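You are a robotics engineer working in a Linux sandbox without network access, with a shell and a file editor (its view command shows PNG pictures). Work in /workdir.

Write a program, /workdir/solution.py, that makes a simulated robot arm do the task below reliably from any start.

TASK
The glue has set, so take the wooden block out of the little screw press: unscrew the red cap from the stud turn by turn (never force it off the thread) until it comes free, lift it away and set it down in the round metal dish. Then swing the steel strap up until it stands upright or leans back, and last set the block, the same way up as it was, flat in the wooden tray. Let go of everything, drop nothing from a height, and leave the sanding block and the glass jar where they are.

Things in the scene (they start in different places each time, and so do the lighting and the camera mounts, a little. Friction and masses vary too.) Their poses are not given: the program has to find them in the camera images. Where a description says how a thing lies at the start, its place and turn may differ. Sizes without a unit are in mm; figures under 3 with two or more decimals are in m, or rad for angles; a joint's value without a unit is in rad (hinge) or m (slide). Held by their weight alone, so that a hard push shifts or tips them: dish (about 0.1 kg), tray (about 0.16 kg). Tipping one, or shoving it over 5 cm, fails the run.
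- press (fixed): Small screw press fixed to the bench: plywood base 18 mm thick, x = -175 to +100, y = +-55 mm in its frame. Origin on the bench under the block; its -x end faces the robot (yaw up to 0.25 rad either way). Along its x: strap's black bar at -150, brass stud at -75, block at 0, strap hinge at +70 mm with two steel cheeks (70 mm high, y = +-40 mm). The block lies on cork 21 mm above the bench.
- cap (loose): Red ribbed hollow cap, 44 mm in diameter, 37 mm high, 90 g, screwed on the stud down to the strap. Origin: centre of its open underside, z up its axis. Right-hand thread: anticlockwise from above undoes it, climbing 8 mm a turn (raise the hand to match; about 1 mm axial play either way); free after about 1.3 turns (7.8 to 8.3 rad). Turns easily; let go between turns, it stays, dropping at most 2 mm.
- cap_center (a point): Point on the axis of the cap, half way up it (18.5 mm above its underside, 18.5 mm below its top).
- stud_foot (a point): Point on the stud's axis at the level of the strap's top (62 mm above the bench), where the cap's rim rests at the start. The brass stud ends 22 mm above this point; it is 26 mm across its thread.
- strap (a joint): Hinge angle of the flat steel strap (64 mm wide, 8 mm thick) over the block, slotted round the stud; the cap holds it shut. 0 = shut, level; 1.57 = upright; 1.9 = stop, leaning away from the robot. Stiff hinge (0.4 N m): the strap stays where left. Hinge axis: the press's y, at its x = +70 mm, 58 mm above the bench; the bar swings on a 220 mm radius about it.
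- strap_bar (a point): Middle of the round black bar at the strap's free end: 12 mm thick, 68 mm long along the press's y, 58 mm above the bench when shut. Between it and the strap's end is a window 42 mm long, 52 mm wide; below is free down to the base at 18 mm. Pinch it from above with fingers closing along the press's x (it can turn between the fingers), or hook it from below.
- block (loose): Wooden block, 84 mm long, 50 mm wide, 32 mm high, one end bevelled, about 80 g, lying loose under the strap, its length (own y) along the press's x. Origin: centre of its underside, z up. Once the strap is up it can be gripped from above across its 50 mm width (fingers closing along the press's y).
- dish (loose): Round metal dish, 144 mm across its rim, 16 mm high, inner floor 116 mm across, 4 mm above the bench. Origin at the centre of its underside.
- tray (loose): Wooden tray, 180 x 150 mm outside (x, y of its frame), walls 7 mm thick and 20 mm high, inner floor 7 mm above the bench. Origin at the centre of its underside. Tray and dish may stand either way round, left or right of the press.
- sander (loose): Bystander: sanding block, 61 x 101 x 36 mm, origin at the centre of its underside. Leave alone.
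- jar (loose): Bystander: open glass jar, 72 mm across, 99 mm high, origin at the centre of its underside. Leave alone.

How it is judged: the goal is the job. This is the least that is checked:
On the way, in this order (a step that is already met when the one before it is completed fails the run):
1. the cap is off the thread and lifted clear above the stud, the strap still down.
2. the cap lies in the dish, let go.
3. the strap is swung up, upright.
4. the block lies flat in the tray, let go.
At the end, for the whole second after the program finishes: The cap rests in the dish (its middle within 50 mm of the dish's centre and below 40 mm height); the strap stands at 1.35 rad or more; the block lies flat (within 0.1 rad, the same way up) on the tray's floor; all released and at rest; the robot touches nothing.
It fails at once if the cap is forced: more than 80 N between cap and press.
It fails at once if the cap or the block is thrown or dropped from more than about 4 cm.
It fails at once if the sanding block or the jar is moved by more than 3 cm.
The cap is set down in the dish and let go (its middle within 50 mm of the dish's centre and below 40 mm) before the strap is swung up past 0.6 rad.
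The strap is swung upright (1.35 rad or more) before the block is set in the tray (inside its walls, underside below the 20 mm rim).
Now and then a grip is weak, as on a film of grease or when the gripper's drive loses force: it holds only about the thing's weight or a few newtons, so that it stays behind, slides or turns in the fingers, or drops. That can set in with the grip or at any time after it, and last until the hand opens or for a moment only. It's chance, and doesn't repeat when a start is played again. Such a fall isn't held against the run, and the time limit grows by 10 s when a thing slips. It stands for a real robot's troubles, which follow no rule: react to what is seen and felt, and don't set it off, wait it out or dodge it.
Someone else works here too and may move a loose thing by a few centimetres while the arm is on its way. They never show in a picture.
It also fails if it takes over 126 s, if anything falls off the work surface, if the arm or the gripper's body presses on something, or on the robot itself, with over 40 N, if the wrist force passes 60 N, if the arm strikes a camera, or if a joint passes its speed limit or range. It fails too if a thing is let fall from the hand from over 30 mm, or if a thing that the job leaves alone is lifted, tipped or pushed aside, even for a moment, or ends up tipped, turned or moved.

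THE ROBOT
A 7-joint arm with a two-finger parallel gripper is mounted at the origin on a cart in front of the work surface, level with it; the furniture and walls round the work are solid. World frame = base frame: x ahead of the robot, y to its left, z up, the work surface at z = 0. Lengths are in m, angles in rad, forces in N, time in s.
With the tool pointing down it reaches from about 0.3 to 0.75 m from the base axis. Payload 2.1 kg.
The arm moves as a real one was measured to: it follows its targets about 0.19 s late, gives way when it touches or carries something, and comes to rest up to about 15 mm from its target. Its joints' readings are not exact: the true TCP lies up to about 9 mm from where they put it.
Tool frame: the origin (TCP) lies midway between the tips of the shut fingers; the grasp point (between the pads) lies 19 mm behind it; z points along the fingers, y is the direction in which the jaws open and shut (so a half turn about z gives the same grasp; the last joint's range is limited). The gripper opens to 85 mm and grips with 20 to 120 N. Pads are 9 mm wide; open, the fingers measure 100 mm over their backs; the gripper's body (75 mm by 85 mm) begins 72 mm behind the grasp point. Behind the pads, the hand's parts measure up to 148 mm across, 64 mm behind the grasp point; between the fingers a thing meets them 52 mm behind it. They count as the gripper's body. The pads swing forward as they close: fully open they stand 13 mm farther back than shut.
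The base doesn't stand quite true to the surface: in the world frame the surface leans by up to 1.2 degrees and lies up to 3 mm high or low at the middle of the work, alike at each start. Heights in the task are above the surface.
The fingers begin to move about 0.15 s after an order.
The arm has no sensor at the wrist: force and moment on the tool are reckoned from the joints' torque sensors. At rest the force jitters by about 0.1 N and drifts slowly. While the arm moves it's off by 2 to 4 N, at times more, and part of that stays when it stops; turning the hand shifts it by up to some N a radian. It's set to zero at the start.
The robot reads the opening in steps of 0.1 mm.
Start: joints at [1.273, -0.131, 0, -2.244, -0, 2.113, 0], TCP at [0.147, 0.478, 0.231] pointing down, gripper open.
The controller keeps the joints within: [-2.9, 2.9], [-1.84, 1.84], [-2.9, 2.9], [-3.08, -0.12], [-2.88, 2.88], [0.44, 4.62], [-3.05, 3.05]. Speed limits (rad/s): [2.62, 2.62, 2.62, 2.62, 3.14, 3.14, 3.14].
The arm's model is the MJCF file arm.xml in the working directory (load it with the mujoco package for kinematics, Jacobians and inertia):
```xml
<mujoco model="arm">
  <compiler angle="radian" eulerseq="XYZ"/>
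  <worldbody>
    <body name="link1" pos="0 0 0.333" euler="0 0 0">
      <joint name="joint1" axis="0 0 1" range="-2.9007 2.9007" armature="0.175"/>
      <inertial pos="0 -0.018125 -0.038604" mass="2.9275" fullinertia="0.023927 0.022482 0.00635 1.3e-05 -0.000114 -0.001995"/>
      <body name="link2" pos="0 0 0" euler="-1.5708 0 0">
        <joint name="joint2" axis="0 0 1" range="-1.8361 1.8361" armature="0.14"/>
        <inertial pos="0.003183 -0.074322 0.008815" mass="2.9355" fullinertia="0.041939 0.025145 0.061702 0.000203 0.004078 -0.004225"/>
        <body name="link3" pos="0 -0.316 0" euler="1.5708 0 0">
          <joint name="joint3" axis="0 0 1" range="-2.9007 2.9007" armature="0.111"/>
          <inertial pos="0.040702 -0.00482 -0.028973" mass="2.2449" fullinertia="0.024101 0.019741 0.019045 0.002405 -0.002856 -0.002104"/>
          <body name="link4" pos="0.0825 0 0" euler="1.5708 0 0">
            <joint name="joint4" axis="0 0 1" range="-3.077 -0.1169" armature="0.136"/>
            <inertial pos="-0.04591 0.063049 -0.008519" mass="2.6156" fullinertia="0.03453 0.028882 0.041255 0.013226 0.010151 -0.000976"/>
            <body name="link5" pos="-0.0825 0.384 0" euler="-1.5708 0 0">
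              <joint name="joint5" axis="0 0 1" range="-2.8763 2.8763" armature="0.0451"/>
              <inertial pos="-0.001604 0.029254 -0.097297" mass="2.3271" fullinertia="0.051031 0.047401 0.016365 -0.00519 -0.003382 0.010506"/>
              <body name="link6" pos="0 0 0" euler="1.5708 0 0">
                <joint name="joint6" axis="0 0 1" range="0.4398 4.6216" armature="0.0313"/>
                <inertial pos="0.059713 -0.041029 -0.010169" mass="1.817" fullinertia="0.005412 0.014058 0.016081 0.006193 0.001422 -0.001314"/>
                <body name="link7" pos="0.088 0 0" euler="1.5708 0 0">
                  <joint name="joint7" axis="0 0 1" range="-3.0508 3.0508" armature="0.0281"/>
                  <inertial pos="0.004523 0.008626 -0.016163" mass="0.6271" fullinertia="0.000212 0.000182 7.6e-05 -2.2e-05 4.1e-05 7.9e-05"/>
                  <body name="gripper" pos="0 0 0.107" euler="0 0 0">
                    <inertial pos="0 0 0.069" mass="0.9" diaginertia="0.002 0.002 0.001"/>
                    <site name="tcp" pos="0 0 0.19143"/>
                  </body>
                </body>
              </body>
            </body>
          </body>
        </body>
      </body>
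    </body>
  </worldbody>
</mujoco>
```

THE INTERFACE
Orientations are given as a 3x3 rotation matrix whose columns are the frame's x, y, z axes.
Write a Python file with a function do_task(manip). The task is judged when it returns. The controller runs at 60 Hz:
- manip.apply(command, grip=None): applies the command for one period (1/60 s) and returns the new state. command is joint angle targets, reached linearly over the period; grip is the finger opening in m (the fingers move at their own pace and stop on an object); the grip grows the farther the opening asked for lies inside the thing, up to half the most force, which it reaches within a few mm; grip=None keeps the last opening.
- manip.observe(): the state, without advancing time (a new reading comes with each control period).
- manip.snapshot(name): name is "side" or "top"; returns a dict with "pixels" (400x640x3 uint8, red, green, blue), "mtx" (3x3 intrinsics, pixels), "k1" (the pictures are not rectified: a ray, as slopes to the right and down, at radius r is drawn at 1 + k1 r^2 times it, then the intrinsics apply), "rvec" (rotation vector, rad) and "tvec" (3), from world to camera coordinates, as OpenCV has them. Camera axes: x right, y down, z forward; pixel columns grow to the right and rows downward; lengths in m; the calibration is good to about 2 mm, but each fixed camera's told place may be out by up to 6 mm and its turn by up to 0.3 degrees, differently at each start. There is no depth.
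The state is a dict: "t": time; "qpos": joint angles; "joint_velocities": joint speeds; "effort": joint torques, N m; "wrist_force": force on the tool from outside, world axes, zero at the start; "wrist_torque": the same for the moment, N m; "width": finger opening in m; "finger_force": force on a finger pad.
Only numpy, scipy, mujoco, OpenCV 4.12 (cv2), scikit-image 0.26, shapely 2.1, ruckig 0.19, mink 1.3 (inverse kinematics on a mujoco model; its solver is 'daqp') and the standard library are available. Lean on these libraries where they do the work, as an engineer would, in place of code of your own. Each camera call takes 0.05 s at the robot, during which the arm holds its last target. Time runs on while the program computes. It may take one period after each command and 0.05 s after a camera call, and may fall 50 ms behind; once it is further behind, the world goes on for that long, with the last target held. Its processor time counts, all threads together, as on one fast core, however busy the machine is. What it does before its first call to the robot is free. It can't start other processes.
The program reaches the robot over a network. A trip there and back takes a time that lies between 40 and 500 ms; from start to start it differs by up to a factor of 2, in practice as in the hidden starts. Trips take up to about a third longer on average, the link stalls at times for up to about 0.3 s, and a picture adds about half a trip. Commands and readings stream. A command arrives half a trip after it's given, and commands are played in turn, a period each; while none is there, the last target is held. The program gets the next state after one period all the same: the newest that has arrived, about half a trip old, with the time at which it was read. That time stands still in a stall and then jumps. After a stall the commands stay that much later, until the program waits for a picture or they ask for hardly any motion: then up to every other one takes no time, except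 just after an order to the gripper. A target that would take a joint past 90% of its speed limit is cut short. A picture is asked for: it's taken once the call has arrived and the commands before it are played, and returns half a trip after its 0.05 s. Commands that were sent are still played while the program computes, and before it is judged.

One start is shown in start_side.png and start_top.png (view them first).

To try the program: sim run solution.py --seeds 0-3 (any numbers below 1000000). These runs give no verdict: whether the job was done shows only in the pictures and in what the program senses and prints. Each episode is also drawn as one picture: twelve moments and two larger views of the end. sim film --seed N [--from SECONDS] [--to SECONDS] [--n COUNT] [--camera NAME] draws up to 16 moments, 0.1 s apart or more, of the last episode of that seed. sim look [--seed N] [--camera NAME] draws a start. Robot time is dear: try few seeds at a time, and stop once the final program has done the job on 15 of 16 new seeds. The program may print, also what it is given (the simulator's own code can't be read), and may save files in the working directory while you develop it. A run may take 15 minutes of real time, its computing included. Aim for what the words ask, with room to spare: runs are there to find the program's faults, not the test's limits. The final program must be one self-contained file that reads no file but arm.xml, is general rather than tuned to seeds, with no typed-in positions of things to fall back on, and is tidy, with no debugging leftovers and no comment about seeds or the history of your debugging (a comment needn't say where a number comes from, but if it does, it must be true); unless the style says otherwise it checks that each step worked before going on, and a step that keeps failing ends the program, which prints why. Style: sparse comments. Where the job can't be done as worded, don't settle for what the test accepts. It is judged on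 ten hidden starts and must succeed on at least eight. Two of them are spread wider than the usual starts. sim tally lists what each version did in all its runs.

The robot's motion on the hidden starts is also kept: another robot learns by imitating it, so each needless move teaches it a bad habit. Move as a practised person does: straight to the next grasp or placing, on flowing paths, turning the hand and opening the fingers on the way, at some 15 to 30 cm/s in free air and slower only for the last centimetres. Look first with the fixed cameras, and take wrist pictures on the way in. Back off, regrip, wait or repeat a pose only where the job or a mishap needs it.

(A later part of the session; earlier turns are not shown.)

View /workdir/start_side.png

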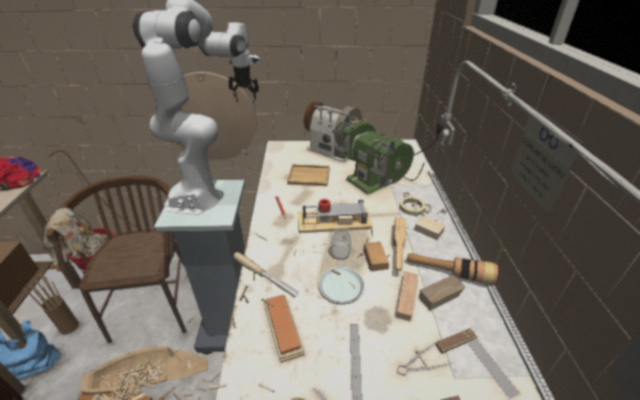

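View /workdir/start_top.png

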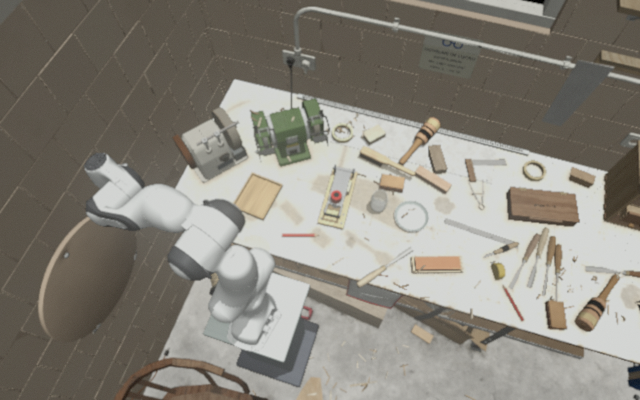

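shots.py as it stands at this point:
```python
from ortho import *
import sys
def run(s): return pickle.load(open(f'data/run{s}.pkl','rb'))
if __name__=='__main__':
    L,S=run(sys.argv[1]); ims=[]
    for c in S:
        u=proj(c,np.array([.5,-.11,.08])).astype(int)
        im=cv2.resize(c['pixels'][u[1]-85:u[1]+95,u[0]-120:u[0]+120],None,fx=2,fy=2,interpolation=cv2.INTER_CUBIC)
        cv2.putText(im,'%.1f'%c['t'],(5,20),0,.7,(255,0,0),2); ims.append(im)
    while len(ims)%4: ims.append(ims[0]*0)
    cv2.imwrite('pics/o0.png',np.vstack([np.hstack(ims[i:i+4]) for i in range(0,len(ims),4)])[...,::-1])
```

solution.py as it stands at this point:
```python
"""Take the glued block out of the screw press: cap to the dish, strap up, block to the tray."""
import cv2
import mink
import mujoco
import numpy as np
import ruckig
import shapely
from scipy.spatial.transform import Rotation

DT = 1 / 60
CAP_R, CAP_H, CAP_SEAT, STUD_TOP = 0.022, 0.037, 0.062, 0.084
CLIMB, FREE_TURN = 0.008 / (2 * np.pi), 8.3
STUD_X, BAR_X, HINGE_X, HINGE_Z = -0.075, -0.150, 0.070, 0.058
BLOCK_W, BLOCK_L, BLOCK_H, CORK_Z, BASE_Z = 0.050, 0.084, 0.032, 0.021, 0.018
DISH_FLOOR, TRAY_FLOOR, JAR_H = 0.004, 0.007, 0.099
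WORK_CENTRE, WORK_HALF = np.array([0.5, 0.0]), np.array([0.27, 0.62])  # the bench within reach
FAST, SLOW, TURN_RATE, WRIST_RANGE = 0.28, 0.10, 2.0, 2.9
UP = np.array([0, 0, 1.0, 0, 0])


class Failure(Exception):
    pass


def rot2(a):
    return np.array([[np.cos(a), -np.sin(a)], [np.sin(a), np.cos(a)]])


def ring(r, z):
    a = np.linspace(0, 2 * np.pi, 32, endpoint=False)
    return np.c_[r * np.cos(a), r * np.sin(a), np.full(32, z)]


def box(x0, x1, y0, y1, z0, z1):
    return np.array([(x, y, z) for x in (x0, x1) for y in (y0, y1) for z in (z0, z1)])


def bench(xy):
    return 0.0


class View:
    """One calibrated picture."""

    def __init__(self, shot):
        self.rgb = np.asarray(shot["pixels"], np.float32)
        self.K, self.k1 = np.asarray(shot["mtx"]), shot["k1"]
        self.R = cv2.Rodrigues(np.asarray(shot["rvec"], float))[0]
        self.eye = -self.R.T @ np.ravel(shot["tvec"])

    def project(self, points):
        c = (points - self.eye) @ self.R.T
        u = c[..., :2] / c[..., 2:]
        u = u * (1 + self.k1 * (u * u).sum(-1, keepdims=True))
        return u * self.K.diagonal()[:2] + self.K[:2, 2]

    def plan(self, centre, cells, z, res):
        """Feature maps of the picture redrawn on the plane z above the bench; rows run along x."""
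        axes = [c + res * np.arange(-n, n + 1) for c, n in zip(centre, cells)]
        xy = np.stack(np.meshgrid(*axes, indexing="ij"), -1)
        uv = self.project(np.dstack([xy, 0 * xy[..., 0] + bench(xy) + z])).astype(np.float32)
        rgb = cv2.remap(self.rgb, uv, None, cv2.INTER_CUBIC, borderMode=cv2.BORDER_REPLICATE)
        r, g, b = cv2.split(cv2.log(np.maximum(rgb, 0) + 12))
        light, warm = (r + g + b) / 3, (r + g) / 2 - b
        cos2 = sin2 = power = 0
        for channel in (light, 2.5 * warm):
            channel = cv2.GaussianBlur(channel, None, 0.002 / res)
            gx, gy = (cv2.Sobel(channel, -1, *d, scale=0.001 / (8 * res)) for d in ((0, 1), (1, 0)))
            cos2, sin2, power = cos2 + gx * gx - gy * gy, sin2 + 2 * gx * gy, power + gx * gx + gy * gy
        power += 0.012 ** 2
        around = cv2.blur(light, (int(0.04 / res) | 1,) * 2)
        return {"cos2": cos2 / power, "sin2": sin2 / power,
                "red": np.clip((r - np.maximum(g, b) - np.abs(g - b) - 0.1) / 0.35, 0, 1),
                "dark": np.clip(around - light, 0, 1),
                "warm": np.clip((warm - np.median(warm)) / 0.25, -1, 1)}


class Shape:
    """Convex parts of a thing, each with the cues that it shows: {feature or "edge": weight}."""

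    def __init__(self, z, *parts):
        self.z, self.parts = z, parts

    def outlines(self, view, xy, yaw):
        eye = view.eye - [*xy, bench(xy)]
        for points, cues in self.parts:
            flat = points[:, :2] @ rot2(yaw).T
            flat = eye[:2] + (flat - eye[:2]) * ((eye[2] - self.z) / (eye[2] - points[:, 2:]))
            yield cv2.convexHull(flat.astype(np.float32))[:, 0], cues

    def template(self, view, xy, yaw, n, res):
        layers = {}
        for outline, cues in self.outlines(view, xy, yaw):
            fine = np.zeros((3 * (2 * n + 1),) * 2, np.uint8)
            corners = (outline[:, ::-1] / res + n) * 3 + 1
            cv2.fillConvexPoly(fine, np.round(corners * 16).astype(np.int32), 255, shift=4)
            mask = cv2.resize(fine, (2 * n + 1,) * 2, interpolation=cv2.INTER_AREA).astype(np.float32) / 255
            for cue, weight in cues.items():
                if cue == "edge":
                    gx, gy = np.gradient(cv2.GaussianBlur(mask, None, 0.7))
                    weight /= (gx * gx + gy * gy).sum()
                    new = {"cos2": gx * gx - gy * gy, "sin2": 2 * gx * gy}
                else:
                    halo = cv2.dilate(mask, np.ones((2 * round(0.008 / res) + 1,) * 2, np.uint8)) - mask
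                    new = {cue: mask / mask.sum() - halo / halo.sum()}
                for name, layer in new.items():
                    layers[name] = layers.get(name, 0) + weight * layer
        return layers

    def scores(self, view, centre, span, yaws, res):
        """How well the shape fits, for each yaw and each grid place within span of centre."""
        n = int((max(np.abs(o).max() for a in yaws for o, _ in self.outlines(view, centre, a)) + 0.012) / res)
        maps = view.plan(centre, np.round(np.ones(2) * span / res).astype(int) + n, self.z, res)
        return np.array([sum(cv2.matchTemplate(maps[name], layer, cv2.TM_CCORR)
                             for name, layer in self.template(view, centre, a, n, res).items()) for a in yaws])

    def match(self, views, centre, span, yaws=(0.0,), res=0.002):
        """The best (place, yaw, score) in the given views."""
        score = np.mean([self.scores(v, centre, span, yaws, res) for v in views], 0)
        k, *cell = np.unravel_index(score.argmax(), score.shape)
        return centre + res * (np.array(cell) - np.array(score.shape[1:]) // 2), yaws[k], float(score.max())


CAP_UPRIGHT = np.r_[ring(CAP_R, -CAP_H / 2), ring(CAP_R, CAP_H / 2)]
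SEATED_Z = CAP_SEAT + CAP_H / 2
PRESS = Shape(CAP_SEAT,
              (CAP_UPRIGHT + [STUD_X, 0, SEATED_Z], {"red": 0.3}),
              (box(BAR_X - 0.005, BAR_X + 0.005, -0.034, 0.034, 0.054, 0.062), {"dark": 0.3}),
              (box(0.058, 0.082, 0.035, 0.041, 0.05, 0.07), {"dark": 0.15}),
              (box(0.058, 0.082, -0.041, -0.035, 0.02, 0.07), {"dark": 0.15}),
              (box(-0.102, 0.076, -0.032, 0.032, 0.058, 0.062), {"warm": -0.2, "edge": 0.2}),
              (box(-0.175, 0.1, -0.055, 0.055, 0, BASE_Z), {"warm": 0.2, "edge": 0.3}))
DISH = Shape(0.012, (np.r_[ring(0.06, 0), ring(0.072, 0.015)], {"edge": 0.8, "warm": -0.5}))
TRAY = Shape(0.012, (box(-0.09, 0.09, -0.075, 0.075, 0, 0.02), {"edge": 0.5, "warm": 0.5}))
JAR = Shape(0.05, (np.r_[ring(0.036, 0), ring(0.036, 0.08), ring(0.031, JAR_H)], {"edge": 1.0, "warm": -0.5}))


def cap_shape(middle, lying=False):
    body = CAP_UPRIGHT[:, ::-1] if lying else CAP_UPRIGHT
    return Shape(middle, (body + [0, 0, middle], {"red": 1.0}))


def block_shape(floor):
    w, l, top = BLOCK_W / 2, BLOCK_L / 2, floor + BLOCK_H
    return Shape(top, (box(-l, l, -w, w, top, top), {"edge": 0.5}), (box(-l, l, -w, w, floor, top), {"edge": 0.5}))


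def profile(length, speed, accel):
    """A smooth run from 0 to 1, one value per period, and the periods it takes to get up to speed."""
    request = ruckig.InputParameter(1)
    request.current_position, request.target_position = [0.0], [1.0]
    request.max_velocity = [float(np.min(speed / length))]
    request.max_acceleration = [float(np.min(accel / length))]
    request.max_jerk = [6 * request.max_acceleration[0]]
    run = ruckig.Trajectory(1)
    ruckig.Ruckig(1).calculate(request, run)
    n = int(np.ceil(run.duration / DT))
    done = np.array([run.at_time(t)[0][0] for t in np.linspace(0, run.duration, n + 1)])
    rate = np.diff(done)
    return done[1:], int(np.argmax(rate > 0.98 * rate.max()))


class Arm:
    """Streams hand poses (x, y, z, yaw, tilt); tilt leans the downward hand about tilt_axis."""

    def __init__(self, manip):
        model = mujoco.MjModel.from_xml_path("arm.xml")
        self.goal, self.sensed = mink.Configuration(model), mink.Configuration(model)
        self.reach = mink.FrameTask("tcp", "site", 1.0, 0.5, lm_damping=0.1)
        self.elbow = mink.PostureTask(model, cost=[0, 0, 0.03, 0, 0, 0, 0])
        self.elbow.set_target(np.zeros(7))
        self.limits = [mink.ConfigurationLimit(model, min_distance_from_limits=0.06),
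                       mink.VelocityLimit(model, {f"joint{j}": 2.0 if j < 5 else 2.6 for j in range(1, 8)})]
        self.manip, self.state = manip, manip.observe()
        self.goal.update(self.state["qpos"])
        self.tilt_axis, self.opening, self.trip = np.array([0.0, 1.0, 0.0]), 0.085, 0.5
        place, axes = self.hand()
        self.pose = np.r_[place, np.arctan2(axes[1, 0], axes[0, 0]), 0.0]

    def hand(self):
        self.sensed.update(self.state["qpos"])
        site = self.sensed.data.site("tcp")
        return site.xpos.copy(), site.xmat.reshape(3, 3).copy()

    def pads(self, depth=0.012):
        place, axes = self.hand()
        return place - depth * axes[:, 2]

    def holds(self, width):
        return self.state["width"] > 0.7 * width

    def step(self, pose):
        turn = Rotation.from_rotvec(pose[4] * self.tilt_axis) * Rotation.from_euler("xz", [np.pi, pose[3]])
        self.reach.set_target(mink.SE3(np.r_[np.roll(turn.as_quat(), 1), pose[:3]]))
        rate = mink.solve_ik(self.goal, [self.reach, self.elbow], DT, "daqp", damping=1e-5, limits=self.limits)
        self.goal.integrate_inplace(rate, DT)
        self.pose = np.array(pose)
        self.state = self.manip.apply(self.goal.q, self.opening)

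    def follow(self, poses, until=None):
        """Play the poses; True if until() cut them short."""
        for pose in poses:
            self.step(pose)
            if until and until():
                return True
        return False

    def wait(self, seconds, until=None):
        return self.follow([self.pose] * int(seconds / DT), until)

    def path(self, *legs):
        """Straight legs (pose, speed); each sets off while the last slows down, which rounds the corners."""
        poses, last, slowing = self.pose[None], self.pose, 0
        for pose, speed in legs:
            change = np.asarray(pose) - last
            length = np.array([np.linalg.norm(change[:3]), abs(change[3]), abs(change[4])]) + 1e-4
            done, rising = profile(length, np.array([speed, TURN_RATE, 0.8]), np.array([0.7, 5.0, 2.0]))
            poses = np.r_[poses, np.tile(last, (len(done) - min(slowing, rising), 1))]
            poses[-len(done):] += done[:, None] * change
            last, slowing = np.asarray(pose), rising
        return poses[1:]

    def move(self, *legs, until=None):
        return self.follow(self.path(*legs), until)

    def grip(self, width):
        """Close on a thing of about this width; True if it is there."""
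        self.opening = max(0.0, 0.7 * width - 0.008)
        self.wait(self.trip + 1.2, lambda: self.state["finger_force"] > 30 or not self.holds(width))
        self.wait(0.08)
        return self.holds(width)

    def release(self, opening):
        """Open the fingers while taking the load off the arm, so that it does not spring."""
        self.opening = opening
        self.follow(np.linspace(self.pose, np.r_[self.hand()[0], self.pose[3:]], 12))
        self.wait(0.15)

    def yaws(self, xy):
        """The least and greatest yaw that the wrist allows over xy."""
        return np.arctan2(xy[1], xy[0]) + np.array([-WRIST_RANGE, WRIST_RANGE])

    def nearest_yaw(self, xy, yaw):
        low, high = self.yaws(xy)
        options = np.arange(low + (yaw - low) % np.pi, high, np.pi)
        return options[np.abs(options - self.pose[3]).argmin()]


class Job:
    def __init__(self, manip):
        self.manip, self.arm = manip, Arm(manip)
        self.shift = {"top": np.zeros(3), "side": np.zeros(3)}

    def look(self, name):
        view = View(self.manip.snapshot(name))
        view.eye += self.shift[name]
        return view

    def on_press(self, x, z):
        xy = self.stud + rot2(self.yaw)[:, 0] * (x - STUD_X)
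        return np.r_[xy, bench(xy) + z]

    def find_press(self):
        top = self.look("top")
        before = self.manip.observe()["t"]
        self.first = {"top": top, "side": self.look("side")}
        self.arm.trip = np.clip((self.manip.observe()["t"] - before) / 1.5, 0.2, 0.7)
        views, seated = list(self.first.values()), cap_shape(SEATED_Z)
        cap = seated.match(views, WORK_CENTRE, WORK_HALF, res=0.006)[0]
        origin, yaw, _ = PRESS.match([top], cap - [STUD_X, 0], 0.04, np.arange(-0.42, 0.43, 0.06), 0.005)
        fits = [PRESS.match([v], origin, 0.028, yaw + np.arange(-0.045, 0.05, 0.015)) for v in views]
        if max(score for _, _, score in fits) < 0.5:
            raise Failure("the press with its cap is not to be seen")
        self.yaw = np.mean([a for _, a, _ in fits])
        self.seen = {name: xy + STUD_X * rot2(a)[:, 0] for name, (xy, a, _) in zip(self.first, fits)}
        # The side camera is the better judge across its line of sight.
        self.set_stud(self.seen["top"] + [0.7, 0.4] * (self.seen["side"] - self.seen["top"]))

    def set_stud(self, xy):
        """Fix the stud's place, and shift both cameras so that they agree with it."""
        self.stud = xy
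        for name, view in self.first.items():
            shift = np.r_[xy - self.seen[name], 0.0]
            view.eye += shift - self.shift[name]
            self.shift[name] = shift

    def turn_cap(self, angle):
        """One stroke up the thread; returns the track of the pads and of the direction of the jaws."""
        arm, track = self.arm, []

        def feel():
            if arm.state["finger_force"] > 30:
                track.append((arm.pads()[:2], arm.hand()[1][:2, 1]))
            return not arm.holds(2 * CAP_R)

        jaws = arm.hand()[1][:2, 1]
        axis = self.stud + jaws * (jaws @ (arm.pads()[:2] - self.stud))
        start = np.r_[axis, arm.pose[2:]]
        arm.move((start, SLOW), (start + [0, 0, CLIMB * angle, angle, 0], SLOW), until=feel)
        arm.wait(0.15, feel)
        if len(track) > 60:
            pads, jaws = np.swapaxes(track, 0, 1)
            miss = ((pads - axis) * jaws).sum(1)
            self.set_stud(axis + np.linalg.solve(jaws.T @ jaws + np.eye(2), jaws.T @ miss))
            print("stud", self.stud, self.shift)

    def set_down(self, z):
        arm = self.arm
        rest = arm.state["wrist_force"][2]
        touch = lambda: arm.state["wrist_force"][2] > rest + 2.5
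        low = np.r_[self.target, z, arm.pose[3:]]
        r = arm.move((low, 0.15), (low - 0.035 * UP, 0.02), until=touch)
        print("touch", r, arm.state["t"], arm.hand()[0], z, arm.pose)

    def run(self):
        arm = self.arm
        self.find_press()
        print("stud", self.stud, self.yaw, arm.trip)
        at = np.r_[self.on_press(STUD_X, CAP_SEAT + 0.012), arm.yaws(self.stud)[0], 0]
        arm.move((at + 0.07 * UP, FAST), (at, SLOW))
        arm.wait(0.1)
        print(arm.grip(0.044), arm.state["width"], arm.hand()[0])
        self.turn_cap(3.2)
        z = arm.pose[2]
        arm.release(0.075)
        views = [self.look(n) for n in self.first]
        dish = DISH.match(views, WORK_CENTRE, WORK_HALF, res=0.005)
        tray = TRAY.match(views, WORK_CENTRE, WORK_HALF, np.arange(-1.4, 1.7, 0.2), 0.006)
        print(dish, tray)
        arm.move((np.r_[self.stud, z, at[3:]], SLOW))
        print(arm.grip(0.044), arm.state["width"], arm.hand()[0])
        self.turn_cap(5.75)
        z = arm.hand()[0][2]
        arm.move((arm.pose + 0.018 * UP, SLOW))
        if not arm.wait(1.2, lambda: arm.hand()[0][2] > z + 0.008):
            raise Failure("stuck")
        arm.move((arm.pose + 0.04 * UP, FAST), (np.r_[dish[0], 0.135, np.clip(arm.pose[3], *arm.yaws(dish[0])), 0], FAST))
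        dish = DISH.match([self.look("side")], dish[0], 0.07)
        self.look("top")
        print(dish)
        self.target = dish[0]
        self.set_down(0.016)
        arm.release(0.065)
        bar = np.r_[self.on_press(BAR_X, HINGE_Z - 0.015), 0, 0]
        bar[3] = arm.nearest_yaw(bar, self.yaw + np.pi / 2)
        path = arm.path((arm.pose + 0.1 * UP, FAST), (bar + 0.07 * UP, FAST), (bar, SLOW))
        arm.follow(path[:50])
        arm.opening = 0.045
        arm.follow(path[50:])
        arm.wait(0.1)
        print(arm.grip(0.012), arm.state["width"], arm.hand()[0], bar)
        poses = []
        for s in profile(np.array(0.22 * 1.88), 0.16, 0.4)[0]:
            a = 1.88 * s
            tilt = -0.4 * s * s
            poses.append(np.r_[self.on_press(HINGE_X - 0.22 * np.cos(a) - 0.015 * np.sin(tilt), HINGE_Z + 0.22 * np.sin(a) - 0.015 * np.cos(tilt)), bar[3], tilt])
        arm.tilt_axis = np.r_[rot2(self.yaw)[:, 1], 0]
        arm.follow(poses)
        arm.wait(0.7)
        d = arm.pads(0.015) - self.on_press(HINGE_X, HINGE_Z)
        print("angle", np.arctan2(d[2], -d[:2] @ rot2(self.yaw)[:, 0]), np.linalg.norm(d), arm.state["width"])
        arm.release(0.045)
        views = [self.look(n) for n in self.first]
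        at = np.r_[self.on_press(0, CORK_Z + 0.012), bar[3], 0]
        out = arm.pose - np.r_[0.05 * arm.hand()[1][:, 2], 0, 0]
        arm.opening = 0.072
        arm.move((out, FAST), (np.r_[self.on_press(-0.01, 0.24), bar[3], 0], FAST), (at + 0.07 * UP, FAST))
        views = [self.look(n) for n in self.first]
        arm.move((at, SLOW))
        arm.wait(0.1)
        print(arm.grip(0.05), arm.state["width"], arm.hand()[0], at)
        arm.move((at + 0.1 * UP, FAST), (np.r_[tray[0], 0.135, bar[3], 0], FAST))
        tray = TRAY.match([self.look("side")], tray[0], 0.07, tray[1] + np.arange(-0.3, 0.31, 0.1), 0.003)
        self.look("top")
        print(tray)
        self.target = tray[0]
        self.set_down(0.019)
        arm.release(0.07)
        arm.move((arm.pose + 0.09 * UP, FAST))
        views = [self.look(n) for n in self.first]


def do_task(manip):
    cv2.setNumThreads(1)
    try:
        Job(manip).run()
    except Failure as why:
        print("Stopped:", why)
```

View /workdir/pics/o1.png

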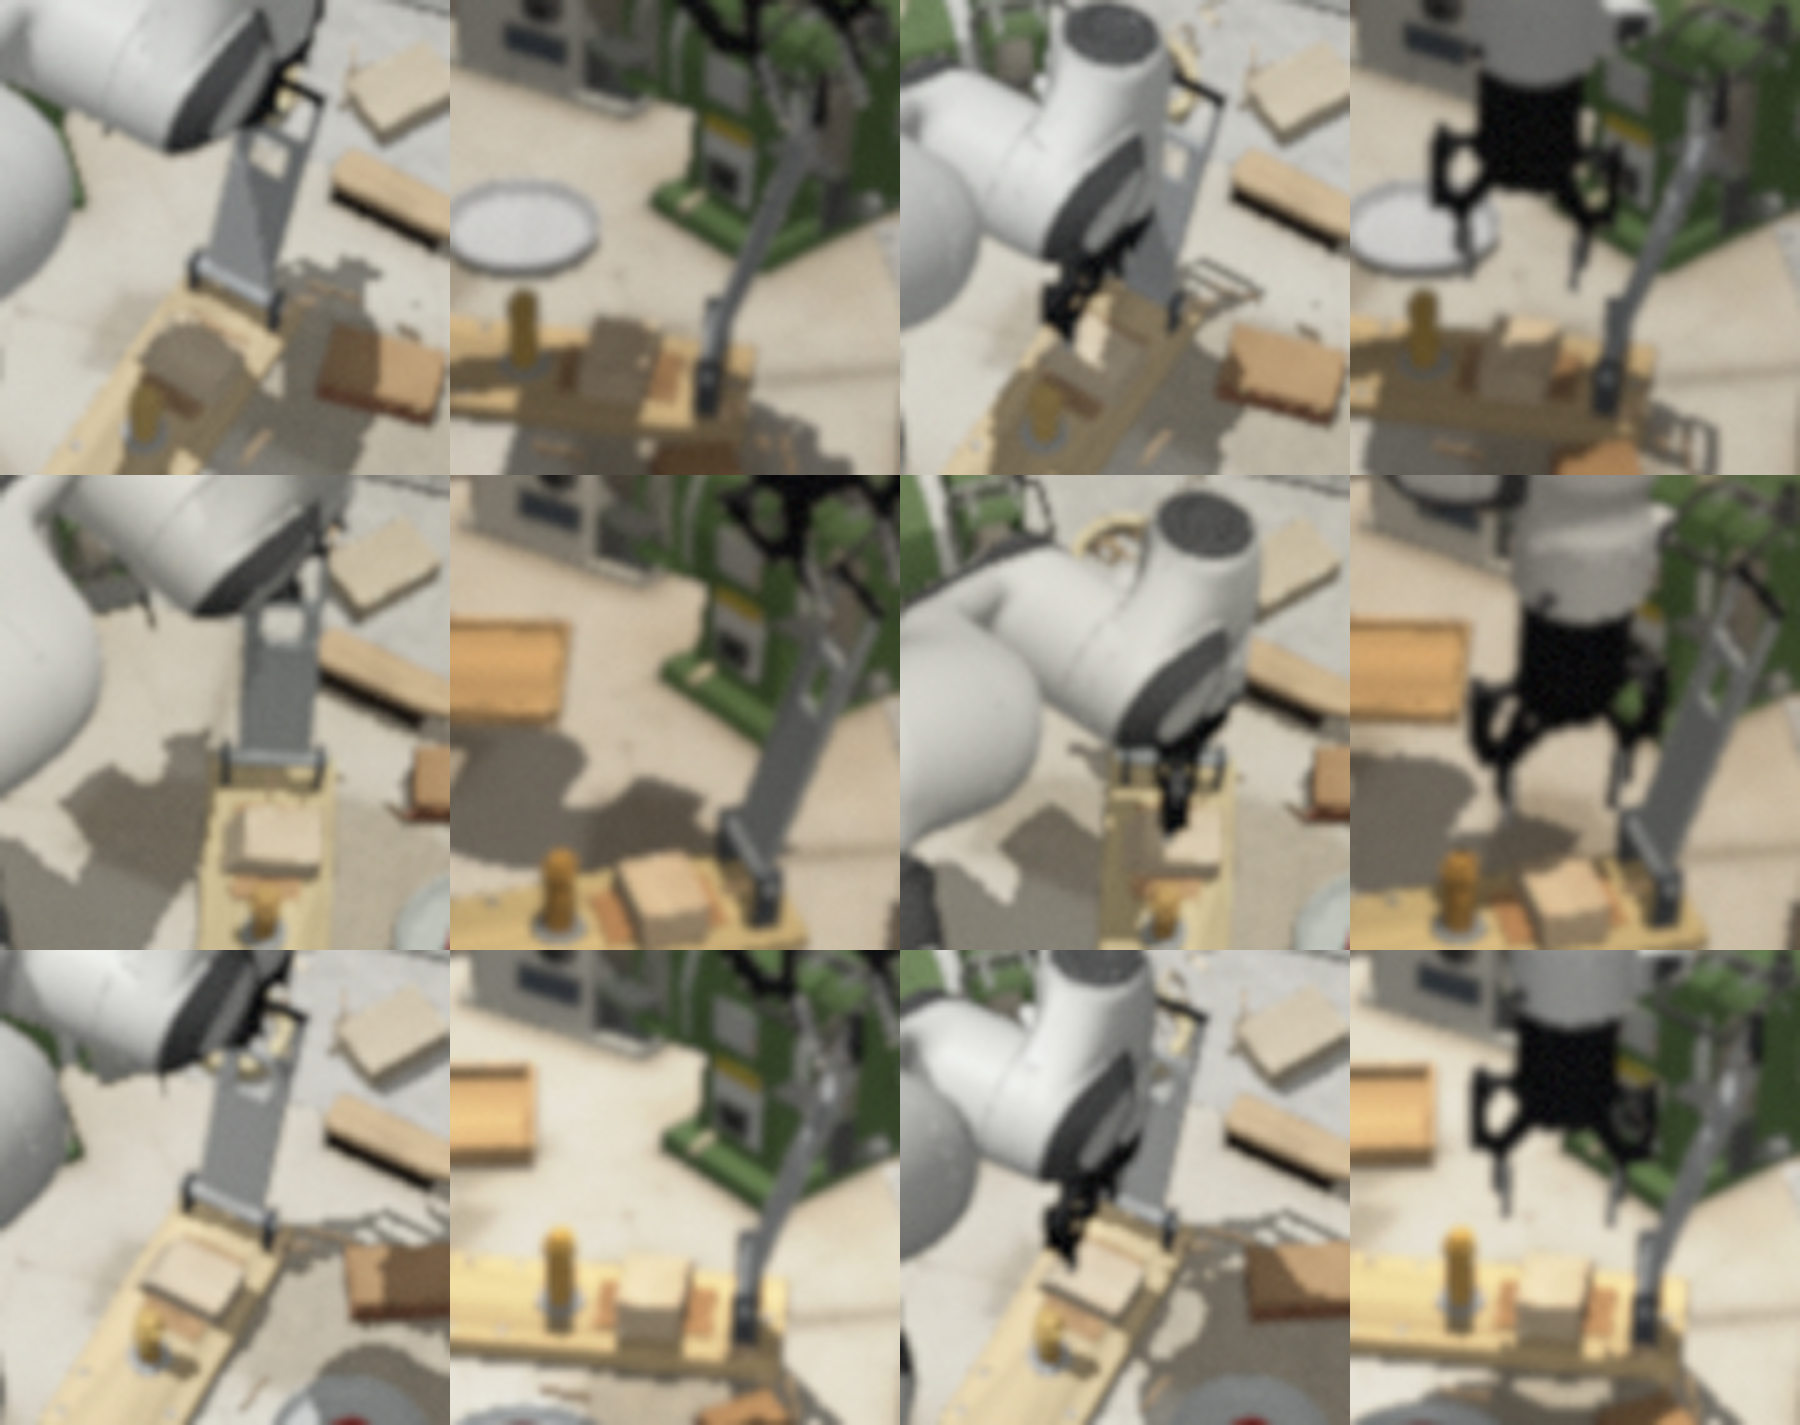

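```bash
cd /workdir; cat base.py > e2.py; cat >> e2.py <<'E'
def do_task(manip):
    arm=Arm(manip); arm.opening=0; P=[]
    for xy in [(.32,.34),(.58,.21),(.6,-.03),(.42,-.04),(.36,-.32)]:
        p=np.r_[xy,0,1.57,0]
        arm.move((np.r_[arm.pose[:2],max(.12,arm.pose[2]),arm.pose[3:]],FAST),(p+.12*UP,FAST),(p+.022*UP,.15)); arm.wait(.6)
        f=arm.state['wrist_force'][2]
        arm.move((p-.025*UP,.015),until=lambda:arm.state['wrist_force'][2]>f+3)
        P.append(arm.hand()[0]); print(P[-1].round(4))
    P=np.array(P); print(np.linalg.lstsq(np.c_[P[:,:2]-[.5,0],np.ones(5)],P[:,2],rcond=None)[:2])
    arm.move((p+.05*UP,FAST))
E
sim run e2.py --seeds 1; sim run e2.py --seeds 22
python3 - <<'E'
s=open('base.py').read()
s=s.replace('''                "warm": np''','''                "tan": (r - b) / 0.3,
                "warm": np''')
open('base.py','w').write(s)
E
cat > tb.py <<'E'
from base import *
from shots import run
np.set_printoptions(precision=3,suppress=True)
def bs(floor,e1,e2,t):
    w, l, top = BLOCK_W / 2, BLOCK_L / 2, floor + BLOCK_H
    return Shape(top, (box(-l, l, -w, w, top, top), {"edge": e1}), (box(-l, l, -w, w, floor, top), {"edge": e2,"tan":t}))
for s in range(3):
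    L,S=run(s); V=[View(x) for x in S]
    c=cap_shape(SEATED_Z).match(V[:2],WORK_CENTRE,WORK_HALF,res=.006)[0]
    P=[PRESS.match([v],c+[.073,0],.04,np.arange(-.3,.3,.015)) for v in V[:2]]
    for k in range(6,10):
        o,a,_=P[k%2]; out=[]
        for w in [(.5,.5,0),(.25,.5,-.7),(0,0,-1)]:
            r=bs(CORK_Z,*w).match([V[k]],o,.04,a+np.arange(0,np.pi,np.pi/32)); out.append('%s %.2f %.2f'%((r[0]-o)@rot2(a),r[1]-a,r[2]))
        print(s,k,*out,sep=' | ')
E
python3 tb.py
```

```text
seed 1: stopped at 10.20 s: the arm or the gripper's body pressed on something with over 40 N (gripper body/arm wrist3 on bench_grinder_c0) (10.2 s)
  peaks (forces smoothed over 0.04 s; joint_speed as a share of its limit): {'wrist_N': 42.49, 'joint_speed': 0.27}
  printed:
    [0.3202 0.336  0.0106]
    [0.5715 0.2378 0.0586]
seed 1 drawn, picture: /workdir/pics/film_29_1.png
1 run
seed 22: stopped at 10.15 s: the arm or the gripper's body pressed on something with over 40 N (gripper body on bench_grinder_c7) (10.15 s)
  peaks (forces smoothed over 0.04 s; joint_speed as a share of its limit): {'wrist_N': 40.99, 'joint_speed': 0.27}
  printed:
    [0.3201 0.336  0.0107]
    [0.5719 0.2381 0.0586]
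seed 22 drawn, picture: /workdir/pics/film_30_22.png
1 run
0 | 6 | [-0.008 -0.016] 1.28 0.46 | [-0.002 -0.   ] 1.47 0.46 | [-0.004 -0.007] 1.57 0.22
0 | 7 | [ 0.003 -0.028] 1.57 0.54 | [ 0.001 -0.029] 1.57 0.53 | [-0.031  0.033] 0.20 0.28
0 | 8 | [ 0.022 -0.007] 0.00 0.40 | [-0.002  0.001] 1.57 0.42 | [-0.002 -0.007] 1.57 0.27
0 | 9 | [ 0.002 -0.041] 1.57 0.45 | [ 0.001 -0.012] 1.57 0.44 | [-0.031  0.033] 0.20 0.31
1 | 6 | [-0.    -0.002] 1.57 0.58 | [0. 0.] 1.57 0.64 | [0. 0.] 1.67 0.30
1 | 7 | [-0.002 -0.018] 1.47 0.63 | [-0.002 -0.016] 1.47 0.67 | [-0.    -0.002] 1.57 0.29
1 | 8 | [0.021 0.03 ] 0.00 0.48 | [0. 0.] 1.57 0.54 | [0. 0.] 1.67 0.31
1 | 9 | [-0.003 -0.03 ] 1.47 0.61 | [-0.    -0.002] 1.57 0.57 | [-0.007  0.043] 2.95 0.29
2 | 6 | [-0.002 -0.   ] 1.57 0.61 | [-0.002 -0.   ] 1.57 0.61 | [-0.    -0.008] 1.57 0.27
2 | 7 | [-0.001 -0.035] 1.67 0.52 | [-0.001 -0.027] 1.67 0.60 | [-0.029  0.035] 0.20 0.38
2 | 8 | [-0.003  0.004] 1.57 0.53 | [-0.002  0.002] 1.57 0.55 | [-0.001 -0.006] 1.57 0.27
2 | 9 | [-0.002 -0.033] 1.67 0.52 | [-0.001 -0.015] 1.57 0.60 | [-0.029  0.035] 0.20 0.37
```

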